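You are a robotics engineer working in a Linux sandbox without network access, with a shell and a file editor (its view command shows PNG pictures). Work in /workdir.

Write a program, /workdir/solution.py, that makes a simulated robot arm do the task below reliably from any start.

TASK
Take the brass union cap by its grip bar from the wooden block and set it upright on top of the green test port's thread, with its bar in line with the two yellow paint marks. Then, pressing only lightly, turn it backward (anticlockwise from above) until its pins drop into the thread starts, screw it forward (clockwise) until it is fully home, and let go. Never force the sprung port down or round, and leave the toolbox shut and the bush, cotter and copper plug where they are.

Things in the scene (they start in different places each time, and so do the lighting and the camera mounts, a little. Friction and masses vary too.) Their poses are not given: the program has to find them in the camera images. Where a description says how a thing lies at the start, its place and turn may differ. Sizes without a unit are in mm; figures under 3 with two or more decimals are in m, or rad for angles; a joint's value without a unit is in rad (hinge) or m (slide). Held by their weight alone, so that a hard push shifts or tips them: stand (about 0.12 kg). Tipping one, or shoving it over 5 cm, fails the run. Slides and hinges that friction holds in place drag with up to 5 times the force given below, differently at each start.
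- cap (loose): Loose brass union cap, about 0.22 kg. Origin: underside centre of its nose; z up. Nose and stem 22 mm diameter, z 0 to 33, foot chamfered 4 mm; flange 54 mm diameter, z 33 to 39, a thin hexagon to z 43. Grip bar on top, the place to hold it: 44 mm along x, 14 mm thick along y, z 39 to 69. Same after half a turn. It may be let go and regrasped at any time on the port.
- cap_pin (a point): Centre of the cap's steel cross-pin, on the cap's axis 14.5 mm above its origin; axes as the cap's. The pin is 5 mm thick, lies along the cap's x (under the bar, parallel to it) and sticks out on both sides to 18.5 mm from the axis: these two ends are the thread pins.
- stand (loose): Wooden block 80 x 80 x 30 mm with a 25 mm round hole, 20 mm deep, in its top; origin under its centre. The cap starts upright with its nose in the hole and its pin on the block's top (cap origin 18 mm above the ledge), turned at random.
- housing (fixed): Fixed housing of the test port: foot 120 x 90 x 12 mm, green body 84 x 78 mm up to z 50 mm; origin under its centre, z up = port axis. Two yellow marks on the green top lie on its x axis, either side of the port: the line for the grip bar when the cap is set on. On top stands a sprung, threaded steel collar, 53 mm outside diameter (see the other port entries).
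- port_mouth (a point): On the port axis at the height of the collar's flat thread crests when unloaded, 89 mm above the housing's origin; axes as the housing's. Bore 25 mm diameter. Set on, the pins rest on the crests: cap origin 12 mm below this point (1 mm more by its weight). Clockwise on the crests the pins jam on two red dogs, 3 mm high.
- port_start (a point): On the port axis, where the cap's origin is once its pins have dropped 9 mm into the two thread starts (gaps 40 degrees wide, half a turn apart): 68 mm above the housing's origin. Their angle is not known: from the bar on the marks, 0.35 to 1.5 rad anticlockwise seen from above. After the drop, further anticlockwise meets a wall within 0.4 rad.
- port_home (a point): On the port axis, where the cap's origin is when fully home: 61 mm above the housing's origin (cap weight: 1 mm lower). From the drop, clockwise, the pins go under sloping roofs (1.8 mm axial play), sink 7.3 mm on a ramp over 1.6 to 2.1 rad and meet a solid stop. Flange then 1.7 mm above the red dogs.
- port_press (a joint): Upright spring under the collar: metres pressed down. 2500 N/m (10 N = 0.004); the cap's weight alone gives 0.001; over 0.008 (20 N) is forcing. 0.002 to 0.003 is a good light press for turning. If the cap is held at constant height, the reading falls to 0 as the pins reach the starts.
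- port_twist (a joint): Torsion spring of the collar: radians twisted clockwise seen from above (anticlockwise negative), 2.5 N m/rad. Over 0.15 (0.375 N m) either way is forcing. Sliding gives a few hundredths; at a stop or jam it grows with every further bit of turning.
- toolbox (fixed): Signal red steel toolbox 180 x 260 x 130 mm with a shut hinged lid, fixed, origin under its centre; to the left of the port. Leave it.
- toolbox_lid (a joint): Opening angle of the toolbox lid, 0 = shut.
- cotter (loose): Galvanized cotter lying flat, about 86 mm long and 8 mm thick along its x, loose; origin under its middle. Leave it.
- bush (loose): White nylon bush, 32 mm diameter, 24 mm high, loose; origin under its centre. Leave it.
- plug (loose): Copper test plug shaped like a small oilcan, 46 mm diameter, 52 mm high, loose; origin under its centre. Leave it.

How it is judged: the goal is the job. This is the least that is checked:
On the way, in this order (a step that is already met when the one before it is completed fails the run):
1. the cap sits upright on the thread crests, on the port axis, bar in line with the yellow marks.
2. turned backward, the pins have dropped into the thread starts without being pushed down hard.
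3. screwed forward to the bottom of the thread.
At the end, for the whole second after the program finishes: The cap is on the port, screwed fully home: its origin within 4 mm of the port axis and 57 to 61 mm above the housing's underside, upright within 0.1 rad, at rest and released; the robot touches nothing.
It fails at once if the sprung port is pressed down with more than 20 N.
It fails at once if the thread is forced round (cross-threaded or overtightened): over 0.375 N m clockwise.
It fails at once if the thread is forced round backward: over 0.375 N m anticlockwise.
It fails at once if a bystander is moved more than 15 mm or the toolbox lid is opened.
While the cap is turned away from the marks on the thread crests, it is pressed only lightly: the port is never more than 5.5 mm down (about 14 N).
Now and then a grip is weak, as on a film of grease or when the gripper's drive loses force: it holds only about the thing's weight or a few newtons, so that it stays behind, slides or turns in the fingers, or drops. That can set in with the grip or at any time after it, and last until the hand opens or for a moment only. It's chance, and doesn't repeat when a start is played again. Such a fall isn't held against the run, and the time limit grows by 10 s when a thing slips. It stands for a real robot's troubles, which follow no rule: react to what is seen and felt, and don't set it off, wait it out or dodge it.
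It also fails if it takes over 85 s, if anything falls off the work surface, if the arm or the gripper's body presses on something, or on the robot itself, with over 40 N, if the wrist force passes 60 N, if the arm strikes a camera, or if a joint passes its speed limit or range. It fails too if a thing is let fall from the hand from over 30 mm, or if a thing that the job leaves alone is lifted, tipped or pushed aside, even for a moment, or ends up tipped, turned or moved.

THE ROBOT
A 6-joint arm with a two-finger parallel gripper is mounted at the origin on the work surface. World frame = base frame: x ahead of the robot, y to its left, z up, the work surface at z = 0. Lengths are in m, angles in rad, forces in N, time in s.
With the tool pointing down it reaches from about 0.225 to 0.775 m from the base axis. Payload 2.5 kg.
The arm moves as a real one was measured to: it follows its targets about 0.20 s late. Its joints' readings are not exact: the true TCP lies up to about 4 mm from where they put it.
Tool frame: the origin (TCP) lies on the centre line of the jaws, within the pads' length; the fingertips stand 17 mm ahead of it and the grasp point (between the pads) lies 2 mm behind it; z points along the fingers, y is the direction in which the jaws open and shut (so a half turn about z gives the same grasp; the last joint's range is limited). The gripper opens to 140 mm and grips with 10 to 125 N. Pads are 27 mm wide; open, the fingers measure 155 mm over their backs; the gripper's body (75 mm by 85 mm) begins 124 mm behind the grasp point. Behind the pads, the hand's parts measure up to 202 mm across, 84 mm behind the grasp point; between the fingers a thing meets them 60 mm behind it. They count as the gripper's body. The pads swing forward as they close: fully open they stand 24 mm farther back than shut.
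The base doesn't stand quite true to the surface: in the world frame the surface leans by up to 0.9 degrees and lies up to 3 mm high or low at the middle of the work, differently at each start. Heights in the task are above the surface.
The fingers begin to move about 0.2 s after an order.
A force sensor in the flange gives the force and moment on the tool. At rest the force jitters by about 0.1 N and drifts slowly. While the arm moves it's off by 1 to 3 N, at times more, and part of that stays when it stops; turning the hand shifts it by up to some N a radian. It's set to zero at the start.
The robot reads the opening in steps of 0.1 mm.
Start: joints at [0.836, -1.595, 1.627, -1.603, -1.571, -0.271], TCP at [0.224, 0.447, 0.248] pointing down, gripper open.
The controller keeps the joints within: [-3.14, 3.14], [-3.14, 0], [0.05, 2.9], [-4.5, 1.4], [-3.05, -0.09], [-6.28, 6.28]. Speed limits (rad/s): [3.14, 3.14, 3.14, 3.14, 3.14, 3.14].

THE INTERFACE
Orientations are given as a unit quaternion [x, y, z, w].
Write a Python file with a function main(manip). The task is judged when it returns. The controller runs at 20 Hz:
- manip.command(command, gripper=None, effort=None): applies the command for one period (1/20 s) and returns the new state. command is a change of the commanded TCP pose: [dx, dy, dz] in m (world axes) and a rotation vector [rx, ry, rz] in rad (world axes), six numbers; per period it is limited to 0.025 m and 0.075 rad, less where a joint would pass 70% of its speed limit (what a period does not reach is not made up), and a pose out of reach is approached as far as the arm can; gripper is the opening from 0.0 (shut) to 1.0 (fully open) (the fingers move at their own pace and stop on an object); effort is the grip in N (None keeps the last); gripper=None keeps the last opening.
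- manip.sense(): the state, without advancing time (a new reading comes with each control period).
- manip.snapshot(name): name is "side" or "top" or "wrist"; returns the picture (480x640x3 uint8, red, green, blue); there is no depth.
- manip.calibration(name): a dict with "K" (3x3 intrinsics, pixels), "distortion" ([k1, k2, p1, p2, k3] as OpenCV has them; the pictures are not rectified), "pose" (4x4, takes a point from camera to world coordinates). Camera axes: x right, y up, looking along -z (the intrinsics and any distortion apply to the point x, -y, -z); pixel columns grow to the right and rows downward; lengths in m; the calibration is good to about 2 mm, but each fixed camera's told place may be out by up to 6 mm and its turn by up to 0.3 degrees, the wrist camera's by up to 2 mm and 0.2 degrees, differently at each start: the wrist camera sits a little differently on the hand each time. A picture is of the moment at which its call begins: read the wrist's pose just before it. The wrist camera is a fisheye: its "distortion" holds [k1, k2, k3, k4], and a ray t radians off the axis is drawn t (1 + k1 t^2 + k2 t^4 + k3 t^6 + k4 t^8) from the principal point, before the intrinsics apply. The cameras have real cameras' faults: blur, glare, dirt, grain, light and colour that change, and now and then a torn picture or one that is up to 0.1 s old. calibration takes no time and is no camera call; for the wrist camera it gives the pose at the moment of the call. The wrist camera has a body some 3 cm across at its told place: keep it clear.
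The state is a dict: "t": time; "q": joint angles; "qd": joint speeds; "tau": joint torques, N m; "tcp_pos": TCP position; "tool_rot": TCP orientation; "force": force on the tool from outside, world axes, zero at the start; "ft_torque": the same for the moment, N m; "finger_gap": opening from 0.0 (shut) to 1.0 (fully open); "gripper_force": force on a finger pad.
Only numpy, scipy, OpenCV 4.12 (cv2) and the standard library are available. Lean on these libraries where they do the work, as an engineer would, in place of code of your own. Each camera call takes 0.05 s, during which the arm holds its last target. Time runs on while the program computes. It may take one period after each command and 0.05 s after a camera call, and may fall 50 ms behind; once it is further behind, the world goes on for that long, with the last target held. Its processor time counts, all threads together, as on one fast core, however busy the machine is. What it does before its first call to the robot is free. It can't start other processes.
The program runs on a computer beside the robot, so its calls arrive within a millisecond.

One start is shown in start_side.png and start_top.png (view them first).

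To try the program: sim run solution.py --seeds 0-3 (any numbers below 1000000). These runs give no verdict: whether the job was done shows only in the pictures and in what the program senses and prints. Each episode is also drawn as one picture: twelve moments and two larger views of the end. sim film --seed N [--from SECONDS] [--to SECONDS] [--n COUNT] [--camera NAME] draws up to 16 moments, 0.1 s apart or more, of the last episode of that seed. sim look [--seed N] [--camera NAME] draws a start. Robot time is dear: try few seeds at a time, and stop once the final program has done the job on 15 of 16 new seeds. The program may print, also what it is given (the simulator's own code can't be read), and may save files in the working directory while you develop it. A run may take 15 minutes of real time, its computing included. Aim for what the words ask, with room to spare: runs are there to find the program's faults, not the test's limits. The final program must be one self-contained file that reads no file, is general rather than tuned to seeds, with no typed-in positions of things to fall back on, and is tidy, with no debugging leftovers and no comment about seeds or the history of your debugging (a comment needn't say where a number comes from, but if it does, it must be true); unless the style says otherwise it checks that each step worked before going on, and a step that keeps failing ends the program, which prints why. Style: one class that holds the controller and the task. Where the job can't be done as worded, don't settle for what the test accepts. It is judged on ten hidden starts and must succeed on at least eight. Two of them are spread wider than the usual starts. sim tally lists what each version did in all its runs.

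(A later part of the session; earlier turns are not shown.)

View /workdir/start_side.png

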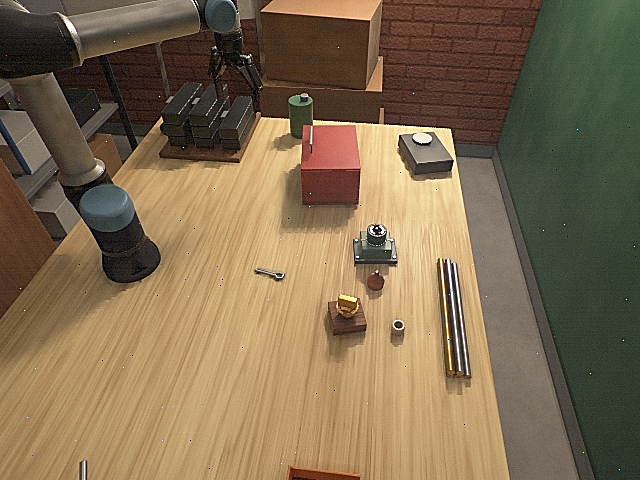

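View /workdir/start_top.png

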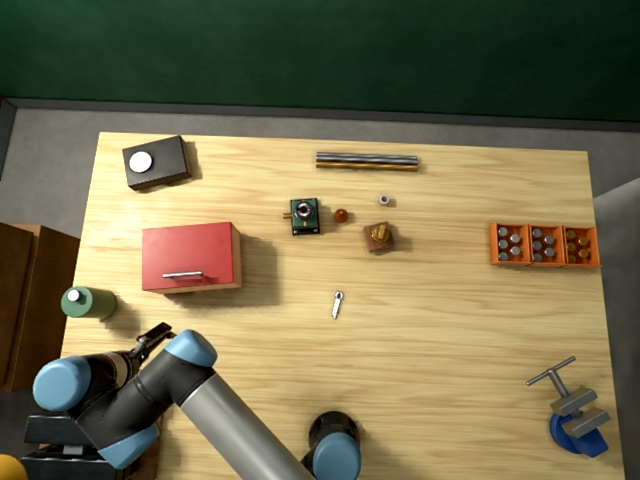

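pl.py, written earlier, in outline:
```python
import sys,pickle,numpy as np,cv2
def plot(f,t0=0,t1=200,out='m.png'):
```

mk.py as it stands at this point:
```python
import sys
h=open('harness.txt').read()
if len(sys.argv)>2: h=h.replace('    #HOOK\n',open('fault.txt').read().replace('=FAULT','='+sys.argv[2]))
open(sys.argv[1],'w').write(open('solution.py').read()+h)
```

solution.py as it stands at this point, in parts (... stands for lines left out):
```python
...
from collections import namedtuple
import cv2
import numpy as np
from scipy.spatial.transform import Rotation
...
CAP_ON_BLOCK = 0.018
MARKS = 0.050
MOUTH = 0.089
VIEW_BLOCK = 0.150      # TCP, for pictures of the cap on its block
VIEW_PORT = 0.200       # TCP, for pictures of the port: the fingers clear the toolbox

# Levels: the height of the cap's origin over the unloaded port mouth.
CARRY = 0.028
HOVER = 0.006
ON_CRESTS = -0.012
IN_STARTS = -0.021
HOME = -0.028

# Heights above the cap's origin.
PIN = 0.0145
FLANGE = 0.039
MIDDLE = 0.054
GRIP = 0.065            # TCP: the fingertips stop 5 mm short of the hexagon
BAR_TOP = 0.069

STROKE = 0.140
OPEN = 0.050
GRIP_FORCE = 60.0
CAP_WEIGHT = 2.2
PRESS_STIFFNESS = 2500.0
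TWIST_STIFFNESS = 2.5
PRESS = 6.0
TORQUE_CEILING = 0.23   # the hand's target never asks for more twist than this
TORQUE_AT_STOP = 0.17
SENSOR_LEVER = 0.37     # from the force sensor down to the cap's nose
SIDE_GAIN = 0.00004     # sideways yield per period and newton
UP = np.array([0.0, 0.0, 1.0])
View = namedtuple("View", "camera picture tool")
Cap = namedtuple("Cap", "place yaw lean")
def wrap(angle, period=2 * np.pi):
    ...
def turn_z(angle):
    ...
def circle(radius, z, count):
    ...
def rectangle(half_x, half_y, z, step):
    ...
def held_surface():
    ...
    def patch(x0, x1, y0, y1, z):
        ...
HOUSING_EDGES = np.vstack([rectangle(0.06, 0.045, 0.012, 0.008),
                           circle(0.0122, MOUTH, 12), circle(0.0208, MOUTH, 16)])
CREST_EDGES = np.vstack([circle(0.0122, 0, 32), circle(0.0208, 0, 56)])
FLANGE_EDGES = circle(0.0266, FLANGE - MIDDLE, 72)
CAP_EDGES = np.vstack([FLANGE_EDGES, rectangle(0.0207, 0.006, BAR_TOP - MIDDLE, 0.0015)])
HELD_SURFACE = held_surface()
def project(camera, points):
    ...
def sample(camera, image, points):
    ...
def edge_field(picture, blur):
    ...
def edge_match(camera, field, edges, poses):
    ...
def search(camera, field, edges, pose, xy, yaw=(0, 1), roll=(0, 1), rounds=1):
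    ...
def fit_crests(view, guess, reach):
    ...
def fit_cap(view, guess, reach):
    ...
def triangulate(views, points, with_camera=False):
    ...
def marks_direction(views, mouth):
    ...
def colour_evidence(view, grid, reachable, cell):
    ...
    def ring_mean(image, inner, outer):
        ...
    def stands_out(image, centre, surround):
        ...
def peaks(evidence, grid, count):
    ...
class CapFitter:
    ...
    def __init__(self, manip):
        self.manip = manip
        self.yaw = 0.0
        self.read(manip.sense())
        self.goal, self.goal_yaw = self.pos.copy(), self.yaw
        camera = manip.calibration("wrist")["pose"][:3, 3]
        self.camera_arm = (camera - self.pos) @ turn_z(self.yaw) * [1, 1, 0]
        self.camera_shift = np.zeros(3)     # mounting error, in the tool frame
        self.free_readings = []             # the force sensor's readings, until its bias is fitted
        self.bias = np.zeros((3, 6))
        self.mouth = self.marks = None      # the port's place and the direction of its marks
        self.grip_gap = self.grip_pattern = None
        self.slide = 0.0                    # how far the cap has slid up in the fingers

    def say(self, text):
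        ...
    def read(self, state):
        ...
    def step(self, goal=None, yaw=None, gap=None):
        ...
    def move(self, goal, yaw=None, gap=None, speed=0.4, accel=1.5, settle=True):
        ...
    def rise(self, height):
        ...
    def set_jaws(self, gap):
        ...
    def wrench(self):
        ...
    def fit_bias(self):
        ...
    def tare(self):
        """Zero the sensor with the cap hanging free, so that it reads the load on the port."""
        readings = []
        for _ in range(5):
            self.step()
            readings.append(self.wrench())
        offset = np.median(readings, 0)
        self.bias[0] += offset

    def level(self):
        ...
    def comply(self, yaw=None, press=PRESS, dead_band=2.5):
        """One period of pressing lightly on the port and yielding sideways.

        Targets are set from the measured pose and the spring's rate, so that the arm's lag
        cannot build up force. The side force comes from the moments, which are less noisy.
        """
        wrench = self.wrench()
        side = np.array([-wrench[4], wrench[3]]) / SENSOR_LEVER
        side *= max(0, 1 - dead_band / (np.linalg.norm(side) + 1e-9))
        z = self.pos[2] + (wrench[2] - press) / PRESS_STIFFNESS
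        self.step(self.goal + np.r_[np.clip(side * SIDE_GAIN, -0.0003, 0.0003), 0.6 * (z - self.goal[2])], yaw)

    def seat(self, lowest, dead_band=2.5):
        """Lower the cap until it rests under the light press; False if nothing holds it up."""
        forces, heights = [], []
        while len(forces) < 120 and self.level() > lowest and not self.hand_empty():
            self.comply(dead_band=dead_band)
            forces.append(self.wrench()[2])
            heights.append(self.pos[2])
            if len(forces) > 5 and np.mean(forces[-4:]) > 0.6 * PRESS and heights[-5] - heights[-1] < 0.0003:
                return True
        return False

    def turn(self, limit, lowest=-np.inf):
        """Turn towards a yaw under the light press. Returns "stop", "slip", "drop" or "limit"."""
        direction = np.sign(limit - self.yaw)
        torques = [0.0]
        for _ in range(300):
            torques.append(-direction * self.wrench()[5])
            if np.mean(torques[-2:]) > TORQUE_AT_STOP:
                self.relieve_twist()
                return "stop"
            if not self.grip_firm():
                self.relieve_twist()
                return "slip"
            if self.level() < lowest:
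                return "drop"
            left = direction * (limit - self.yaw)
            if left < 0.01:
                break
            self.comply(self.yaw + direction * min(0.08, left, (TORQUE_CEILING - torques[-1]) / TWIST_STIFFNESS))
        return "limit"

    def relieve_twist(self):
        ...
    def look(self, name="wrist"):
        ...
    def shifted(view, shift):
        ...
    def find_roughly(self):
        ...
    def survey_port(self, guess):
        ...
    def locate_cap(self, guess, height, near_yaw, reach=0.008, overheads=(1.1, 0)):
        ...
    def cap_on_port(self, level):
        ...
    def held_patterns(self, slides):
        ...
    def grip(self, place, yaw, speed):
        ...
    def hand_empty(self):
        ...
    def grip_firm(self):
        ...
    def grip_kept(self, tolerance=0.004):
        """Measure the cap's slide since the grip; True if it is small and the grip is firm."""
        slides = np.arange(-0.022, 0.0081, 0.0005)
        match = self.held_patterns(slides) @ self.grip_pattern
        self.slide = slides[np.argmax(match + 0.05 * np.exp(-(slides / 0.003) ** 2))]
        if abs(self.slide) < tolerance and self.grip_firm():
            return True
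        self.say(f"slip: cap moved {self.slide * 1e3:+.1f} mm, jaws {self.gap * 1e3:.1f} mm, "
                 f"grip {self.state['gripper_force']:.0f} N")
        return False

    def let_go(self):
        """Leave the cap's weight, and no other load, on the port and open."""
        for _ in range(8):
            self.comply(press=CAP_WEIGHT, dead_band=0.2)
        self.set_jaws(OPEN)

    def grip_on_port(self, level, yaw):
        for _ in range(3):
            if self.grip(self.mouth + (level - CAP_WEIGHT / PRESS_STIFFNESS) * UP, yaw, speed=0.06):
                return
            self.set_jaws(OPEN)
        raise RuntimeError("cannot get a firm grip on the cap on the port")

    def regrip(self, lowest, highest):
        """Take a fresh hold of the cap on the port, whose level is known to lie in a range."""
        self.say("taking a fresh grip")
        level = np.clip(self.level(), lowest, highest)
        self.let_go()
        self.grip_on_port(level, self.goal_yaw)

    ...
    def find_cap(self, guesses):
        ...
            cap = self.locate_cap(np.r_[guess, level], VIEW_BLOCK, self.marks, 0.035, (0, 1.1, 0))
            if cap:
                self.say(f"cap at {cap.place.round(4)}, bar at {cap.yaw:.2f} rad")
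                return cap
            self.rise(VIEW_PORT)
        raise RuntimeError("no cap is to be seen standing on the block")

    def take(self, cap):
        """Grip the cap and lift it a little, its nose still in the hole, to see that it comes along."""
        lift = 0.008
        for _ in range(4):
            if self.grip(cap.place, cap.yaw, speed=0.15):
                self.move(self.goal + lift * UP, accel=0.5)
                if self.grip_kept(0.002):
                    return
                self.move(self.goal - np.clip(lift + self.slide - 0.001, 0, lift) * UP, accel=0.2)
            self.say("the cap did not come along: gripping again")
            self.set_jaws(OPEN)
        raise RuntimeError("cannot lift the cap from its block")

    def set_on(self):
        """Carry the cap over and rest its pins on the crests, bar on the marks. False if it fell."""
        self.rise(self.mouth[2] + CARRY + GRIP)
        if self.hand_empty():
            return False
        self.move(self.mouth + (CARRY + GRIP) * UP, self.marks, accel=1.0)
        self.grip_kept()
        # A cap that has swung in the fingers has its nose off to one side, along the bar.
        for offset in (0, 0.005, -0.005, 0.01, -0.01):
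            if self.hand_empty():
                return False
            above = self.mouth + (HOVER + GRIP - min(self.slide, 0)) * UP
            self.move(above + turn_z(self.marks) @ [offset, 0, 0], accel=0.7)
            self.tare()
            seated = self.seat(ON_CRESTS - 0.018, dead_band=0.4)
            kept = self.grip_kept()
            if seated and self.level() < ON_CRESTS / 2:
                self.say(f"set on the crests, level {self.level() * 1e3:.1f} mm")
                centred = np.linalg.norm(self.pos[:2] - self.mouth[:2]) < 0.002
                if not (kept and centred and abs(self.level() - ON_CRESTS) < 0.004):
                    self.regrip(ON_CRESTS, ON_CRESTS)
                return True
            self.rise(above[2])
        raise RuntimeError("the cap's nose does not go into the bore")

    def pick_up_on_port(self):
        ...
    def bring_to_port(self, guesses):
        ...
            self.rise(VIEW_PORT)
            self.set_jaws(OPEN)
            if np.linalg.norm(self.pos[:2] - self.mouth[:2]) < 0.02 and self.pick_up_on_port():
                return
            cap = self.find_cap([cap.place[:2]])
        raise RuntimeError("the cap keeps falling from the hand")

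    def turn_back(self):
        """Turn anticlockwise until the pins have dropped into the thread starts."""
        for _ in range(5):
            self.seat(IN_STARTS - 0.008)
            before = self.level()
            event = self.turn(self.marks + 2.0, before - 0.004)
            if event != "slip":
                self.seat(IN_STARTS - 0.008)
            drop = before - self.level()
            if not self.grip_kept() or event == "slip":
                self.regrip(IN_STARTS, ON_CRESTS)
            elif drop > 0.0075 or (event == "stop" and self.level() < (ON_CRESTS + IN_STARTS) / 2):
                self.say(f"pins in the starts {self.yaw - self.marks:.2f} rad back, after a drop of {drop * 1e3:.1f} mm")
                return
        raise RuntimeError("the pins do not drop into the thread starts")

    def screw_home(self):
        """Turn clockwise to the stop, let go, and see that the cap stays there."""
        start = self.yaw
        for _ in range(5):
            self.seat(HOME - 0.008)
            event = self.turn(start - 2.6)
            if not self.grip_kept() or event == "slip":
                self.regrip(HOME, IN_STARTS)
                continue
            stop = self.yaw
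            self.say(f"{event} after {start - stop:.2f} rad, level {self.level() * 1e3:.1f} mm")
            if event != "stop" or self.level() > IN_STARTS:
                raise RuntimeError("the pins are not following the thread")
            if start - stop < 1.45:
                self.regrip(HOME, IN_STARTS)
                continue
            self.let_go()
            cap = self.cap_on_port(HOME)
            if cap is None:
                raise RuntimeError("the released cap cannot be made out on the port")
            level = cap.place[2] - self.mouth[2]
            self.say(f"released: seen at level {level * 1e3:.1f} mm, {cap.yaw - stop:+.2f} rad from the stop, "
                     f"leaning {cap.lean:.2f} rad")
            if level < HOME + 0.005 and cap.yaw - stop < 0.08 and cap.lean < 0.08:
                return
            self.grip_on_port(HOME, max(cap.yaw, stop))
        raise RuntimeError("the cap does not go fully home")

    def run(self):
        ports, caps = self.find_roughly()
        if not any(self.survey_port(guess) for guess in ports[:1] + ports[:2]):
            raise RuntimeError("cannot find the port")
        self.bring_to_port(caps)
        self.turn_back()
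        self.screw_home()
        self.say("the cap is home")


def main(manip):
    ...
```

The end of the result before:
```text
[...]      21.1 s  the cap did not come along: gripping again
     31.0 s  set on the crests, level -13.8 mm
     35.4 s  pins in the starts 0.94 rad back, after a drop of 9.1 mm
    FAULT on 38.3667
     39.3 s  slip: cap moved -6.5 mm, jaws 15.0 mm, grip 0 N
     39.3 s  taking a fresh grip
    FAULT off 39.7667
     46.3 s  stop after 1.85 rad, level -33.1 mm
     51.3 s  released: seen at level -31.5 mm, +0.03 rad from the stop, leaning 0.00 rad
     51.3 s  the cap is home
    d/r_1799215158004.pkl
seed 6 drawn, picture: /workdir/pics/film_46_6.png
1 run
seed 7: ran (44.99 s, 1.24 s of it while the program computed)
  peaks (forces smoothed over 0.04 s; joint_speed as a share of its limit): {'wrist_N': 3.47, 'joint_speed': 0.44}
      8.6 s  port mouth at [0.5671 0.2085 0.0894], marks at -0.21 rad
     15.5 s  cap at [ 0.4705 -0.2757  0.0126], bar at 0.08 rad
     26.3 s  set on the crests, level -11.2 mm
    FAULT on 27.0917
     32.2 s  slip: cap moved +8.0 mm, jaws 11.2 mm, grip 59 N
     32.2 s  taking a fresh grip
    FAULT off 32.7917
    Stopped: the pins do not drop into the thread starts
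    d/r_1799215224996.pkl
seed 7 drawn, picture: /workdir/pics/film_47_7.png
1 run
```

```bash
cd /workdir; python3 -c "
from pl import *
plot('d/r_1799215158004.pkl',17,47);plot('d/r_1799215224996.pkl',25,45,'n.png')
L,D,S=pickle.load(open('d/r_1799215158004.pkl','rb'));np.set_printoptions(precision=3,suppress=True,linewidth=200)
print(L[(L[:,0]>18)&(L[:,0]<21.5)][:,[0,3,7,9,10,11,15,16]]*[1,1e3,1e3,1,1,1,1e3,1])"
```

View /workdir/m.png

View /workdir/n.png

```text
[[18.017 82.788 82.717  0.093 -0.017  0.319 50.064  0.   ]
 [18.067 82.759 82.717 -0.071 -0.077  0.393 50.064  0.   ]
 [18.117 82.748 82.717  0.019 -0.257  0.165 50.064  0.   ]
 [18.167 82.727 82.717  0.084 -0.071  0.387 45.743  0.   ]
 [18.217 82.722 82.717 -0.111  0.029  0.35  41.124  0.   ]
 [18.267 82.723 82.717 -0.016 -0.226  0.197 36.654  0.   ]
 [18.317 82.719 82.717 -0.283 -0.161  0.253 32.035  0.   ]
 [18.367 82.712 82.717 -0.117 -0.001  0.432 27.565  0.   ]
 [18.417 82.712 82.717  0.037 -0.154  0.287 22.946  0.   ]
 [18.467 82.712 82.717 -0.032  0.07   0.421 18.476  0.   ]
 [18.517 82.719 82.717 -0.369  0.663  0.863 13.857  1.529]
 [18.567 82.884 82.717 -0.93   0.842  3.551 11.324 56.16 ]
 [18.617 82.914 82.717 -0.876  0.765  3.484 11.175 59.036]
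 [18.667 82.915 82.717 -0.864  0.686  3.305 11.175 59.037]
 [18.867 82.915 83.16  -0.95   0.607  3.257 11.175 59.039]
 [18.917 82.94  84.303 -0.723  0.338  2.646 11.175 59.012]
 [18.967 83.048 85.866 -0.226  0.084 -0.222 11.175 58.735]
 [19.017 83.36  87.568 -0.143 -0.101 -2.234 11.175 58.584]
 [19.067 84.063 89.131  0.049  0.255 -2.227 11.175 58.584]
 [19.117 85.138 90.274  0.331 -0.354 -1.886 11.175 58.584]
 [19.167 86.39  90.717 -0.004  0.033 -2.343 11.175 58.585]
 [19.217 87.602 90.717  0.059  0.208 -2.464 11.175 58.585]
 [19.267 88.599 90.717 -0.024  0.03  -2.47  11.175 58.586]
 [19.317 89.299 90.717  0.205  0.076 -2.238 11.175 58.586]
 [19.367 89.757 90.717  0.104 -0.07  -2.33  11.175 58.586]
 [19.417 90.044 90.717  0.405 -0.165 -1.94  11.175 58.585]
 [19.467 90.224 90.717  0.138 -0.064 -2.307 11.175 58.586]
 [19.517 90.331 90.717  0.069 -0.069 -2.392 11.175 58.586]
 [19.567 90.4   90.717  0.226 -0.102 -2.131 11.175 58.585]
 [19.617 90.441 90.717  0.379 -0.233 -2.449 11.175 58.585]
 [19.667 90.462 90.717  0.193 -0.295 -2.324 11.175 58.585]
 [19.717 90.477 90.717  0.312 -0.156 -2.163 11.175 58.624]
 [19.917 90.479 90.521  0.217 -0.237 -2.23  10.43  64.901]
 [19.967 90.481 89.989  0.277 -0.13  -2.132 10.43  64.902]
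 [20.017 90.398 89.205  0.145 -0.013 -1.824 10.43  64.904]
 [20.067 90.175 88.253  0.2    0.339 -2.186 10.43  64.904]
 [20.117 89.767 87.217  0.106 -0.115 -1.972 10.43  64.904]
 [20.167 89.184 86.181  0.287  0.024 -1.78  10.43  64.904]
 [20.217 88.444 85.229  0.107 -0.159 -1.523 10.43  64.905]
 [20.267 87.601 84.445 -0.027  0.08  -1.78  10.43  64.904]
 [20.317 86.73  83.913 -0.768  0.6    2.111 10.43  65.484]
 [20.367 86.331 83.717 -3.537  2.934 13.207 10.43  66.492]
 [20.417 86.126 83.717 -5.324  4.765 20.155 10.43  67.143]
 [20.467 85.994 83.717 -6.828  5.655 24.748 10.43  67.572]
 [20.517 85.904 83.717 -7.928  6.381 27.298 10.43  67.83 ]
 [20.567 85.854 83.717 -8.178  6.556 28.978 10.43  67.987]
 [20.617 85.814 83.717 -8.795  6.655 29.803 10.43  68.08 ]
 [20.667 85.796 83.717 -8.851  6.822 30.588 10.43  68.138]
 [20.717 85.784 83.717 -9.001  6.851 30.745 10.43  68.171]
 [20.767 85.772 83.717 -8.801  7.128 30.987 10.43  68.192]
 [20.817 85.76  83.717 -9.097  6.995 31.043 10.43  68.204]
 [20.867 85.765 83.717 -8.878  7.014 31.293 10.43  68.213]
 [20.917 85.762 83.717 -9.112  7.239 31.535 10.43  68.217]
 [20.967 85.757 83.717 -9.283  7.357 31.358 10.43  68.219]
 [21.017 85.759 83.717 -9.117  7.219 31.225 10.43  68.22 ]
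 [21.067 85.759 83.717 -8.902  7.159 31.282 10.43  68.224]
 [21.117 85.76  85.759 -9.117  7.06  31.349 10.43  68.223]
 [21.167 85.76  85.759 -9.045  7.052 31.208 10.43  68.223]
 [21.217 85.759 85.759 -9.05   7.187 31.111 10.43  68.223]
 [21.267 85.759 85.759 -9.095  7.174 31.19  10.43  68.222]
 [21.317 85.367 85.759 -0.736  0.735  7.325 13.857  4.385]
 [21.367 84.383 85.759  0.014  0.075 -0.055 17.433  0.   ]
 [21.417 83.925 85.759  0.013 -0.077  0.314 21.009  0.   ]
 [21.467 83.787 85.759  0.059 -0.215  0.536 24.734  0.   ]]
```

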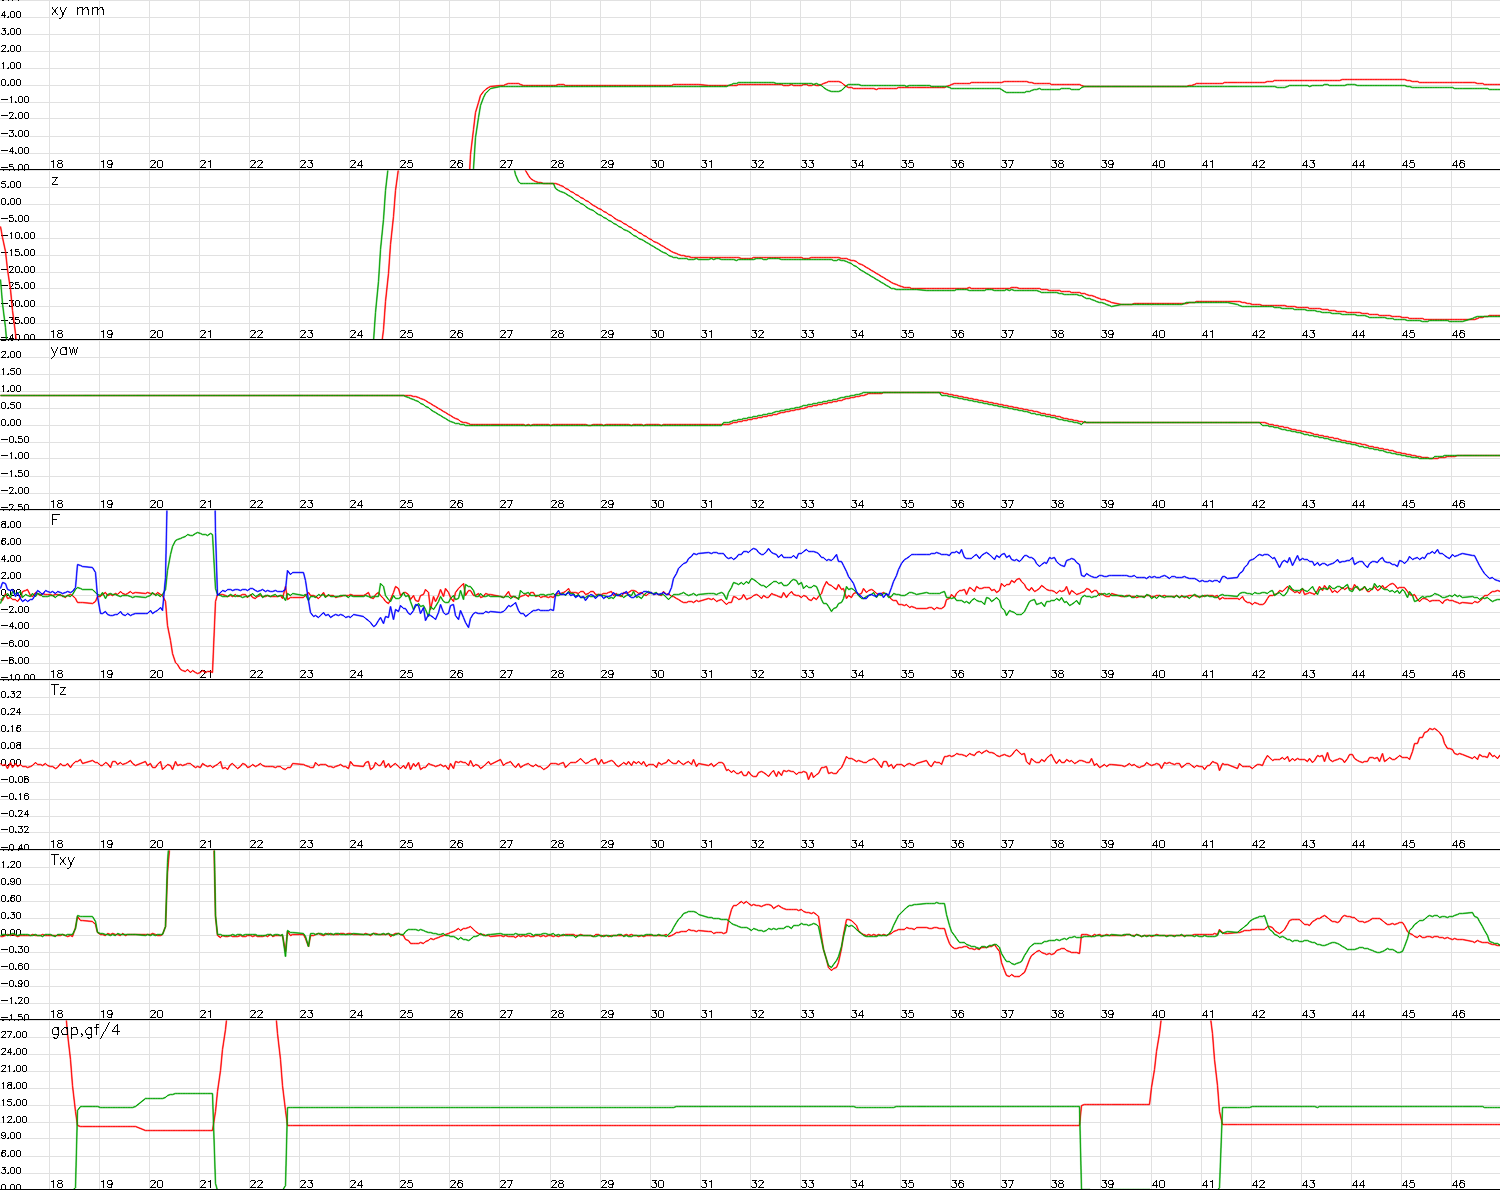

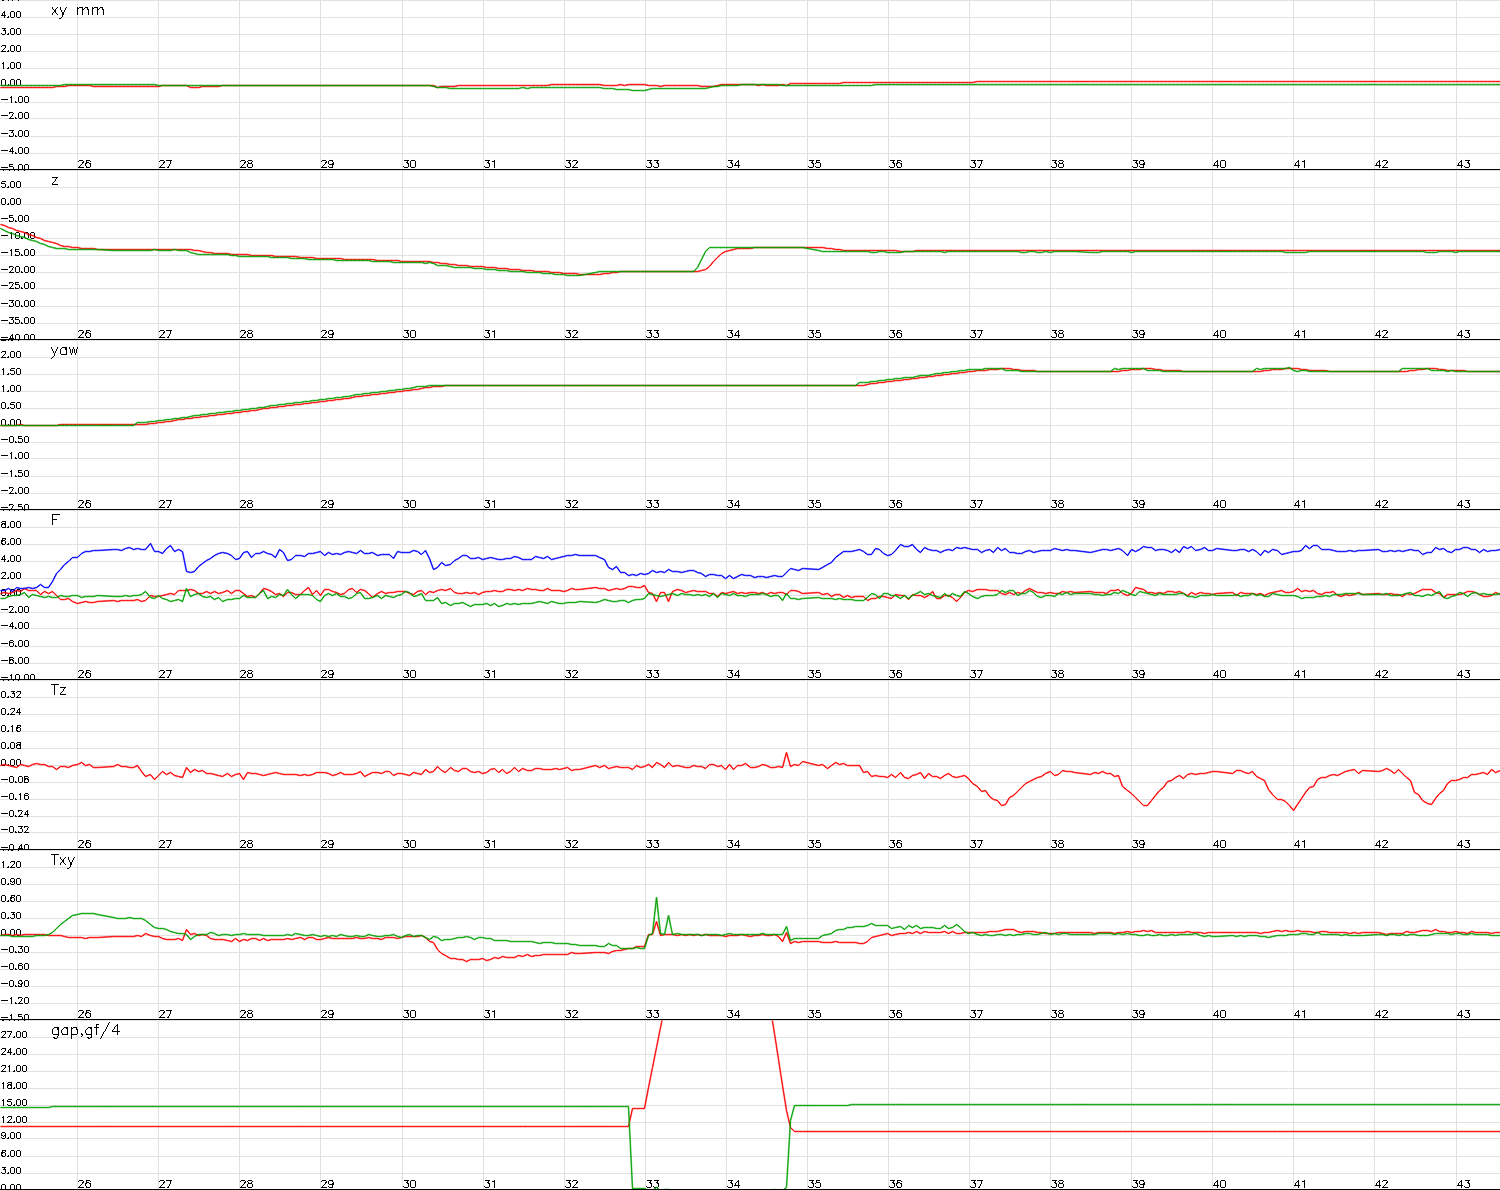

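```bash
cd /workdir; python3 - <<'E'
import re
s=open('solution.py').read()
def rep(name,new):
    global s
    m=re.search(r'    def %s\(.*?(?=\n    def |\n    # ---|\n\ndef )'%name,s,re.S);s=s[:m.start()]+new.rstrip('\n')+'\n'+s[m.end():]
def sub(a,b):
    global s
    assert a in s,a
    s=s.replace(a,b)
sub('''        offset = np.median(readings, 0)
        self.bias[0] += offset
''','''        self.bias[0] += np.median(readings, 0)
''')
rep('grip_on_port','''    def grip_on_port(self, level, yaw):
        for _ in range(3):
            if self.grip(self.mouth + (level - CAP_WEIGHT / PRESS_STIFFNESS) * UP, yaw, speed=0.06):
                return
            if self.gap > 0.02:     # closed on the hexagon
                level += 0.004
            self.set_jaws(OPEN)
        raise RuntimeError("cannot get a firm grip on the cap on the port")
''')
rep('regrip','''    def regrip(self, level):
        self.say("taking a fresh grip")
        self.let_go()
        self.grip_on_port(level, self.goal_yaw)
''')
sub('self.regrip(ON_CRESTS, ON_CRESTS)','self.regrip(ON_CRESTS)')
rep('take','''    def take(self, cap):
        """Grip the cap and lift it a little, its nose still in the hole, to see that it comes along."""
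        for _ in range(4):
            if self.grip(cap.place, cap.yaw, speed=0.15):
                self.move(self.goal + 0.008 * UP, accel=0.5)
                if self.grip_kept(0.002):
                    return
                self.put_back(cap)
            self.say("the cap did not come along: gripping again")
            self.set_jaws(OPEN)
        raise RuntimeError("cannot lift the cap from its block")

    def put_back(self, cap):
        """Lower slowly until the block bears the cap, or the hand is back where it gripped."""
        hanging = self.wrench()[2]
        while self.goal[2] > cap.place[2] + GRIP and self.wrench()[2] < hanging + 1.5:
            self.step(self.goal - 0.00025 * UP)
        self.step(np.r_[self.goal[:2], self.pos[2]])
''')
rep('turn_back','''    def turn_back(self):
        """Turn anticlockwise until the pins have dropped into the thread starts."""
        for _ in range(5):
            self.seat(IN_STARTS - 0.008)
            before = self.level()
            event = self.turn(self.marks + 2.0, before - 0.004)
            if event != "slip":
                self.seat(IN_STARTS - 0.008)
            drop = before - self.level()
            kept = event != "slip" and self.grip_kept()
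            if kept and drop > 0.0075:
                self.say(f"pins dropped {drop * 1e3:.1f} mm, {self.yaw - self.marks:.2f} rad back from the marks")
                return
            if event == "stop":
                # This may be the wall behind the starts, with the drop missed in a slip: look.
                self.let_go()
                wall = self.yaw
                cap = self.cap_on_port(IN_STARTS)
                dropped = cap is not None and cap.place[2] - self.mouth[2] < (ON_CRESTS + IN_STARTS) / 2
                self.grip_on_port(IN_STARTS if dropped else ON_CRESTS, wall - 0.1)
                if dropped:
                    self.say("pins seen to be in the starts")
                    return
            elif not kept:
                self.regrip(ON_CRESTS)
        raise RuntimeError("the pins do not drop into the thread starts")
''')
sub('''            if not self.grip_kept() or event == "slip":
                self.regrip(HOME, IN_STARTS)
                continue
            stop = self.yaw
''','''            stop = self.yaw
            on_ramp = np.interp(start - stop, RAMP, (IN_STARTS, HOME))
            if event == "slip" or not self.grip_kept():
                self.regrip(on_ramp)
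                continue
''')
sub('''            if start - stop < 1.45:
                self.regrip(HOME, IN_STARTS)
''','''            if start - stop < 1.55:
                self.regrip(on_ramp)
''')
sub('''HOME = -0.028
''','''HOME = -0.028
RAMP = (0.35, 1.85)     # forward turn from the middle of the starts to the ramp's top and bottom
''')
sub('''            if not self.grip_firm():
                self.relieve_twist()
''','''            if not self.grip_firm():
                self.say("slip: the grip has gone weak")
                self.relieve_twist()
''')
open('solution.py','w').write(s)
E
python3 mk.py f1.py "('take',2.3,0.1,'grease',15)"; python3 mk.py f2.py "('set_on',1.4,0.1,'grease',14.3)";python3 mk.py f3.py "('set_on',3.3,99,'drive',15)";python3 mk.py f4.py "('turn_back',0.8,99,'grease',14.5)"
(for i in 1 2 3 4; do sim run f$i.py --seeds $((i+3)) > o$i.txt & done; wait); cat o[1-4].txt | grep -v printed
```

```text
seed 4: ran (42.42 s, 1.27 s of it while the program computed)
  peaks (forces smoothed over 0.04 s; joint_speed as a share of its limit): {'wrist_N': 3.84, 'joint_speed': 0.43}
      9.3 s  port mouth at [ 0.6609 -0.0259  0.0857], marks at -0.34 rad
     15.0 s  cap at [ 0.558  -0.2799  0.015 ], bar at -0.13 rad
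    FAULT on 17.3583
    FAULT off 17.4083
     25.1 s  set on the crests, level -12.8 mm
     28.9 s  pins dropped 8.8 mm, 0.77 rad back from the marks
     36.0 s  stop after 1.84 rad, level -28.9 mm
     40.8 s  released: seen at level -32.1 mm, -0.01 rad from the stop, leaning 0.00 rad
     40.8 s  the cap is home
    d/r_1799215354332.pkl
seed 4 drawn, picture: /workdir/pics/film_51_4.png
1 run
seed 5: ran (40.72 s, 3.52 s of it while the program computed)
  peaks (forces smoothed over 0.04 s; joint_speed as a share of its limit): {'wrist_N': 3.58, 'joint_speed': 0.44}
      9.0 s  port mouth at [0.6585 0.1167 0.0852], marks at -0.18 rad
     15.2 s  cap at [ 0.5359 -0.2362  0.0093], bar at 0.05 rad
    FAULT on 20.0167
    FAULT off 20.1667
     21.5 s  slip: cap moved +0.0 mm, jaws 0.0 mm, grip 0 N
     21.5 s  the cap fell from the hand
     26.9 s  cap unclear (match 0.54, views differ by 1.0 mm)
     32.2 s  cap unclear (match 0.60, views differ by 5.3 mm)
     34.6 s  no standing cap seen (match 0.36)
     36.6 s  no standing cap seen (match 0.37)
     38.5 s  no standing cap seen (match 0.37)
    Stopped: no cap is to be seen standing on the block
    d/r_1799215349579.pkl
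seed 5 drawn, picture: /workdir/pics/film_49_5.png
1 run
seed 6: ran (48.85 s, 1.8 s of it while the program computed)
  peaks (forces smoothed over 0.04 s; joint_speed as a share of its limit): {'wrist_N': 5.82, 'joint_speed': 0.46}
      9.4 s  port mouth at [ 0.6496 -0.0406  0.0875], marks at -0.10 rad
     16.2 s  cap at [ 0.5071 -0.2955  0.0161], bar at 0.77 rad
    FAULT on 22.9667
     27.6 s  slip: cap moved +8.0 mm, jaws 15.0 mm, grip 2 N
     27.6 s  set on the crests, level -13.9 mm
     27.6 s  taking a fresh grip
    FAULT off 28.1167
     35.2 s  pins dropped 9.0 mm, 0.86 rad back from the marks
     42.3 s  stop after 1.77 rad, level -30.1 mm
     47.1 s  released: seen at level -31.2 mm, +0.00 rad from the stop, leaning 0.00 rad
     47.1 s  the cap is home
    d/r_1799215367033.pkl
seed 6 drawn, picture: /workdir/pics/film_48_6.png
1 run
seed 7: ran (35.48 s, 1.23 s of it while the program computed)
  peaks (forces smoothed over 0.04 s; joint_speed as a share of its limit): {'wrist_N': 3.67, 'joint_speed': 0.45}
      8.6 s  port mouth at [0.5671 0.2085 0.0894], marks at -0.21 rad
     15.5 s  cap at [ 0.4705 -0.2757  0.0124], bar at 0.08 rad
     26.3 s  set on the crests, level -11.3 mm
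    FAULT on 27.075
     32.3 s  pins dropped 8.3 mm, 1.20 rad back from the marks
     34.1 s  stop after 0.08 rad, level -19.9 mm
    Stopped: the pins are not following the thread
    d/r_1799215341744.pkl
seed 7 drawn, picture: /workdir/pics/film_50_7.png
1 run
```

View /workdir/pics/film_49_5.png

```bash
cd /workdir; python3 - <<'E'
import re
s=open('solution.py').read()
def rep(name,new):
    global s
    m=re.search(r'    def %s\(.*?(?=\n    def |\n    # ---|\n\ndef )'%name,s,re.S);s=s[:m.start()]+new.rstrip('\n')+'\n'+s[m.end():]
def sub(a,b):
    global s
    assert a in s,a
    s=s.replace(a,b)
sub('-0.022, 0.0081,','-0.022, 0.0111,')
sub('''        self.slide = 0.0                    # how far the cap has slid up in the fingers
''','''        self.slide = 0.0                    # how far the cap has slid up in the fingers
        self.loads = []                     # the load on the port, for each period spent on it
''')
sub('''        wrench = self.wrench()
        side = np.array''','''        wrench = self.wrench()
        self.loads.append(wrench[2])
        side = np.array''')
rep('seat','''    def seat(self, lowest, dead_band=2.5):
        """Lower the cap until it rests under the light press; False if nothing holds it up."""
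        heights = []
        while len(heights) < 120 and self.level() > lowest and not self.hand_empty():
            self.comply(dead_band=dead_band)
            heights.append(self.pos[2])
            if len(heights) > 5 and np.mean(self.loads[-4:]) > 0.6 * PRESS and heights[-5] - heights[-1] < 0.0003:
                return True
        return False
''')
sub('''            before = self.level()
            event = self.turn(self.marks + 2.0, before - 0.004)
            if event != "slip":
                self.seat(IN_STARTS - 0.008)
            drop = before - self.level()
            kept = event != "slip" and self.grip_kept()
            if kept and drop > 0.0075:
''','''            before, first = self.level(), len(self.loads)
            event = self.turn(self.marks + 2.0, before - 0.004)
            if event != "slip":
                self.seat(IN_STARTS - 0.008)
            drop = before - self.level()
            # The hand also sinks if the cap slides up in the fingers, but then the port still bears it.
            hung_free = np.sum(np.array(self.loads[first:]) < CAP_WEIGHT / 2) >= 4
            kept = event != "slip" and self.grip_kept()
            if kept and hung_free and drop > 0.007:
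''')
sub('''            elif not kept:
''','''            elif not (kept and hung_free):
''')
rep('screw_home','''    def screw_home(self):
        """Turn clockwise to the stop, let go, and see that the cap stays there. False if it jams early."""
        start = self.yaw
        for _ in range(5):
            self.seat(HOME - 0.008)
            event = self.turn(start - 2.6)
            stop = self.yaw
            self.say(f"{event} after {start - stop:.2f} rad forward, level {self.level() * 1e3:.1f} mm")
            if event == "limit" or (event == "stop" and (start - stop < 1.5 or self.level() > IN_STARTS)):
                return False
            if event == "slip" or not self.grip_kept():
                self.regrip(np.interp(start - stop, RAMP, (IN_STARTS, HOME)))
                continue
            self.let_go()
            cap = self.cap_on_port(HOME)
            if cap is None:
                raise RuntimeError("the released cap cannot be made out on the port")
            level = cap.place[2] - self.mouth[2]
            self.say(f"released: seen at level {level * 1e3:.1f} mm, {cap.yaw - stop:+.2f} rad from the stop, "
                     f"leaning {cap.lean:.2f} rad")
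            if level < HOME + 0.005 and cap.yaw - stop < 0.08 and cap.lean < 0.08:
                return True
            self.grip_on_port(HOME, max(cap.yaw, stop))
        raise RuntimeError("the cap does not stay fully home")
''')
sub('''        self.turn_back()
        self.screw_home()
        self.say("the cap is home")
''','''        for _ in range(2):
            self.turn_back()
            if self.screw_home():
                self.say("the cap is home")
                return
        raise RuntimeError("the pins do not follow the thread")
''')
open('solution.py','w').write(s)
E
python3 mk.py f4.py "('turn_back',0.8,99,'grease',14.5)"; python3 mk.py f3.py "('screw_home',1.0,99,'grease',14.5)"; python3 mk.py dev.py
(sim run f4.py --seeds 7,8 > o4.txt & sim run f3.py --seeds 9 > o3.txt; wait); cat o[34].txt | grep -v -e printed -e drawn;  sim run dev.py --seeds 12-19 | grep -v -e printed -e drawn
```

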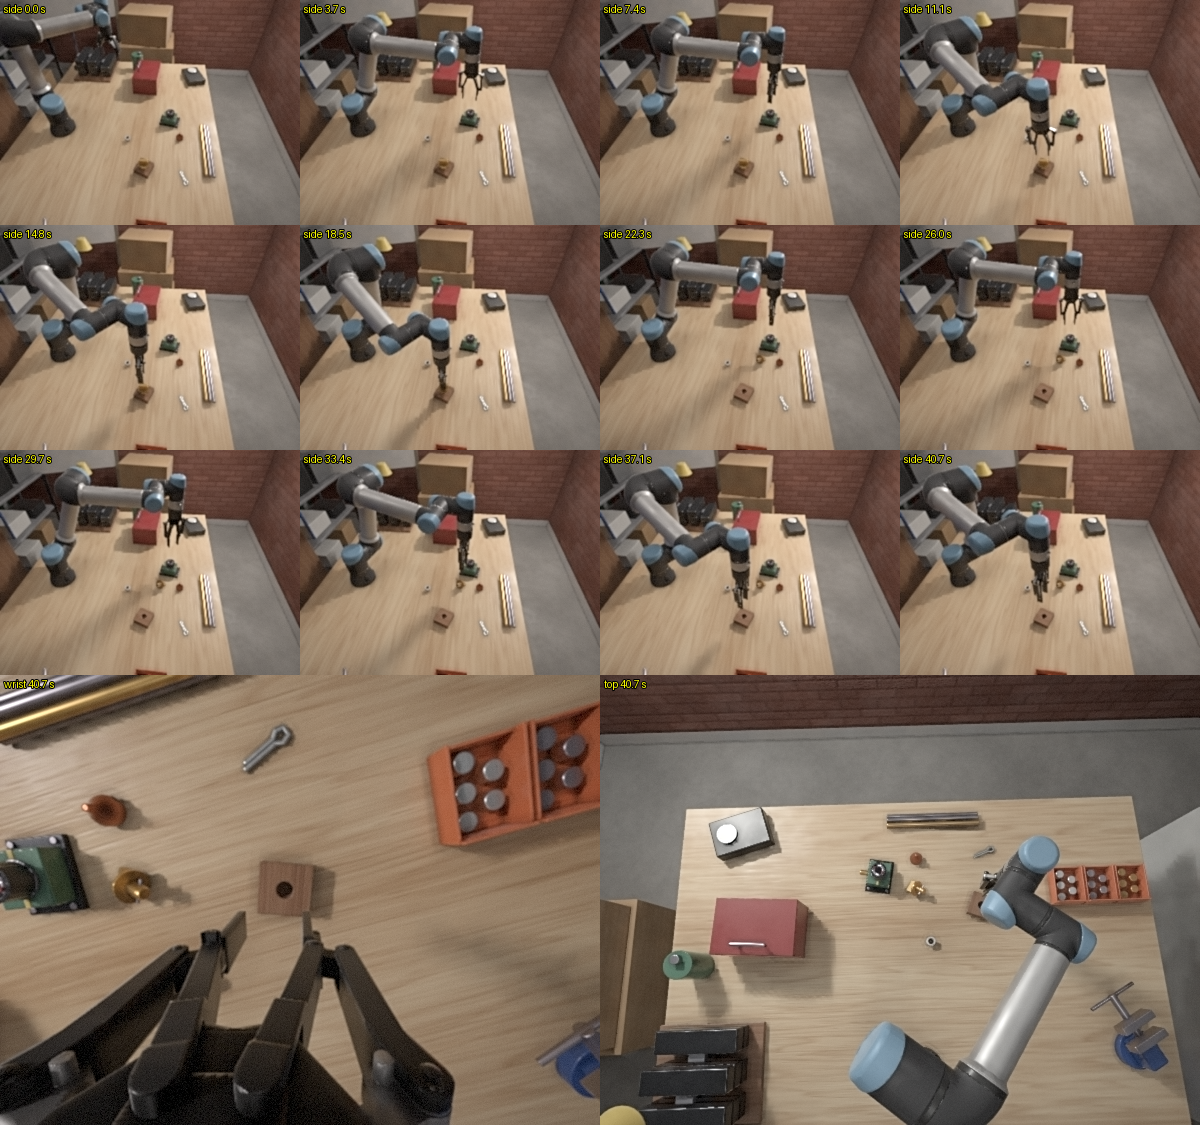

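```text
seed 9: ran (49.97 s, 1.57 s of it while the program computed)
  peaks (forces smoothed over 0.04 s; joint_speed as a share of its limit): {'wrist_N': 3.75, 'joint_speed': 0.46}
      9.5 s  port mouth at [ 0.6623 -0.0417  0.0846], marks at 0.22 rad
     15.6 s  cap at [ 0.3963 -0.2507  0.0175], bar at 0.06 rad
     25.6 s  set on the crests, level -12.4 mm
     31.8 s  pins dropped 9.0 mm, 1.48 rad back from the marks
    FAULT on 32.8083
     38.9 s  stop after 1.85 rad forward, level -36.3 mm
     39.0 s  slip: cap moved +8.5 mm, jaws 11.2 mm, grip 59 N
     39.0 s  taking a fresh grip
    FAULT off 39.5083
     43.4 s  stop after 1.83 rad forward, level -28.1 mm
     48.2 s  released: seen at level -29.2 mm, +0.04 rad from the stop, leaning 0.00 rad
     48.2 s  the cap is home
    d/r_1799215479811.pkl
1 run
seed 7: ran (63.81 s, 2.41 s of it while the program computed)
  peaks (forces smoothed over 0.04 s; joint_speed as a share of its limit): {'wrist_N': 3.68, 'joint_speed': 0.45}
      8.6 s  port mouth at [0.5671 0.2085 0.0894], marks at -0.21 rad
     15.6 s  cap at [ 0.4705 -0.2757  0.0124], bar at 0.08 rad
     26.4 s  set on the crests, level -12.3 mm
    FAULT on 27.2083
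     32.3 s  slip: cap moved +11.0 mm, jaws 11.2 mm, grip 59 N
     32.3 s  taking a fresh grip
    FAULT off 32.8583
     46.2 s  pins seen to be in the starts
     46.8 s  slip: the grip has gone weak
     47.4 s  slip after -0.00 rad forward, level -21.5 mm
     47.4 s  taking a fresh grip
     57.2 s  stop after 1.91 rad forward, level -27.1 mm
     62.1 s  released: seen at level -29.4 mm, +0.02 rad from the stop, leaning 0.00 rad
     62.1 s  the cap is home
    d/r_1799215501841.pkl
seed 8: ran (47.86 s, 1.76 s of it while the program computed)
  peaks (forces smoothed over 0.04 s; joint_speed as a share of its limit): {'wrist_N': 3.98, 'joint_speed': 0.43}
      8.7 s  port mouth at [0.5322 0.1516 0.0858], marks at 0.22 rad
     14.9 s  cap at [ 0.5888 -0.3098  0.0136], bar at -0.40 rad
     25.1 s  set on the crests, level -13.1 mm
    FAULT on 25.95
     28.6 s  taking a fresh grip
    FAULT off 29.1
     34.2 s  pins dropped 8.7 mm, 0.97 rad back from the marks
     41.2 s  stop after 1.83 rad forward, level -27.8 mm
     46.1 s  released: seen at level -29.3 mm, +0.02 rad from the stop, leaning 0.00 rad
     46.1 s  the cap is home
    d/r_1799215472036.pkl
2 run
seed 12: ran (45.82 s, 1.72 s of it while the program computed)
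  peaks (forces smoothed over 0.04 s; joint_speed as a share of its limit): {'wrist_N': 3.82, 'joint_speed': 0.42}
      8.7 s  port mouth at [0.4766 0.0532 0.088 ], marks at -0.27 rad
     14.5 s  cap at [ 0.478  -0.16    0.0175], bar at -0.11 rad
     17.6 s  slip: cap moved -3.0 mm, jaws 10.7 mm, grip 64 N
     19.0 s  the cap did not come along: gripping again
     28.4 s  set on the crests, level -12.6 mm
     32.1 s  pins dropped 8.9 mm, 0.71 rad back from the marks
     39.2 s  stop after 1.84 rad forward, level -28.7 mm
     44.1 s  released: seen at level -29.4 mm, +0.04 rad from the stop, leaning 0.00 rad
     44.1 s  the cap is home
    d/r_1799215584190.pkl
seed 13: ran (42.07 s, 1.82 s of it while the program computed)
  peaks (forces smoothed over 0.04 s; joint_speed as a share of its limit): {'wrist_N': 3.62, 'joint_speed': 0.43}
      9.1 s  port mouth at [0.6504 0.1158 0.0856], marks at -0.19 rad
     15.0 s  cap at [ 0.679  -0.1355  0.0129], bar at 0.13 rad
     25.1 s  set on the crests, level -12.0 mm
     28.3 s  pins dropped 8.6 mm, 0.61 rad back from the marks
     35.4 s  stop after 1.85 rad forward, level -28.5 mm
     40.3 s  released: seen at level -29.1 mm, +0.02 rad from the stop, leaning 0.00 rad
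     40.3 s  the cap is home
    d/r_1799215576119.pkl
seed 14: ran (47.58 s, 1.57 s of it while the program computed)
  peaks (forces smoothed over 0.04 s; joint_speed as a share of its limit): {'wrist_N': 4.67, 'joint_speed': 0.42}
      9.2 s  port mouth at [0.6281 0.0151 0.0872], marks at 0.29 rad
     14.5 s  cap at [ 0.5921 -0.1539  0.0153], bar at -0.37 rad
     17.8 s  slip: cap moved -7.0 mm, jaws 12.1 mm, grip 34 N
     18.1 s  the cap did not come along: gripping again
     28.0 s  set on the crests, level -13.5 mm
     33.8 s  pins dropped 9.2 mm, 1.33 rad back from the marks
     41.1 s  stop after 1.86 rad forward, level -28.7 mm
     45.8 s  released: seen at level -28.5 mm, +0.03 rad from the stop, leaning 0.00 rad
     45.8 s  the cap is home
    d/r_1799215590888.pkl
seed 15: ran (44.0 s, 1.55 s of it while the program computed)
  peaks (forces smoothed over 0.04 s; joint_speed as a share of its limit): {'wrist_N': 3.84, 'joint_speed': 0.48}
      9.2 s  port mouth at [0.672  0.081  0.0843], marks at -0.36 rad
     16.0 s  cap at [ 0.4758 -0.182   0.0079], bar at 0.58 rad
     26.1 s  set on the crests, level -13.8 mm
     30.4 s  pins dropped 8.9 mm, 0.93 rad back from the marks
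     37.5 s  stop after 1.83 rad forward, level -30.0 mm
     42.4 s  released: seen at level -28.5 mm, +0.02 rad from the stop, leaning 0.00 rad
     42.4 s  the cap is home
    d/r_1799215576753.pkl
seed 16: ran (44.99 s, 1.74 s of it while the program computed)
  peaks (forces smoothed over 0.04 s; joint_speed as a share of its limit): {'wrist_N': 3.35, 'joint_speed': 0.47}
      9.1 s  port mouth at [ 0.5305 -0.0275  0.09  ], marks at -0.12 rad
     15.7 s  cap at [ 0.5751 -0.1604  0.0194], bar at 0.70 rad
     25.4 s  set on the crests, level -11.6 mm
     31.5 s  pins dropped 8.9 mm, 1.44 rad back from the marks
     38.5 s  stop after 1.84 rad forward, level -27.4 mm
     43.4 s  released: seen at level -28.2 mm, +0.03 rad from the stop, leaning 0.00 rad
     43.4 s  the cap is home
    d/r_1799215651324.pkl
seed 17: ran (43.55 s, 1.35 s of it while the program computed)
  peaks (forces smoothed over 0.04 s; joint_speed as a share of its limit): {'wrist_N': 5.23, 'joint_speed': 0.42}
      9.2 s  port mouth at [ 0.6005 -0.0467  0.0869], marks at -0.10 rad
     14.5 s  cap at [ 0.5777 -0.2663  0.0116], bar at -0.37 rad
     24.3 s  set on the crests, level -13.3 mm
     30.0 s  pins dropped 9.0 mm, 1.19 rad back from the marks
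     37.1 s  stop after 1.84 rad forward, level -29.6 mm
     41.9 s  released: seen at level -29.3 mm, +0.03 rad from the stop, leaning 0.00 rad
     41.9 s  the cap is home
    d/r_1799215648690.pkl
seed 18: ran (42.76 s, 1.76 s of it while the program computed)
  peaks (forces smoothed over 0.04 s; joint_speed as a share of its limit): {'wrist_N': 3.77, 'joint_speed': 0.42}
      8.9 s  port mouth at [ 0.4699 -0.0013  0.089 ], marks at -0.34 rad
     14.0 s  cap at [ 0.4357 -0.1956  0.0152], bar at -0.70 rad
     24.0 s  set on the crests, level -14.2 mm
     29.1 s  pins dropped 9.1 mm, 1.18 rad back from the marks
     36.3 s  stop after 1.84 rad forward, level -29.8 mm
     41.1 s  released: seen at level -30.1 mm, +0.04 rad from the stop, leaning 0.00 rad
     41.1 s  the cap is home
    d/r_1799215654043.pkl
seed 19: ran (43.3 s, 1.7 s of it while the program computed)
  peaks (forces smoothed over 0.04 s; joint_speed as a share of its limit): {'wrist_N': 3.84, 'joint_speed': 0.42}
      8.7 s  port mouth at [0.4421 0.0238 0.0855], marks at -0.35 rad
     14.4 s  cap at [ 0.5799 -0.1966  0.0132], bar at -0.18 rad
     24.3 s  set on the crests, level -12.2 mm
     29.5 s  pins dropped 9.0 mm, 1.13 rad back from the marks
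     36.7 s  stop after 1.84 rad forward, level -28.3 mm
     41.6 s  released: seen at level -31.9 mm, +0.00 rad from the stop, leaning 0.00 rad
     41.6 s  the cap is home
    d/r_1799215661313.pkl
8 run
```

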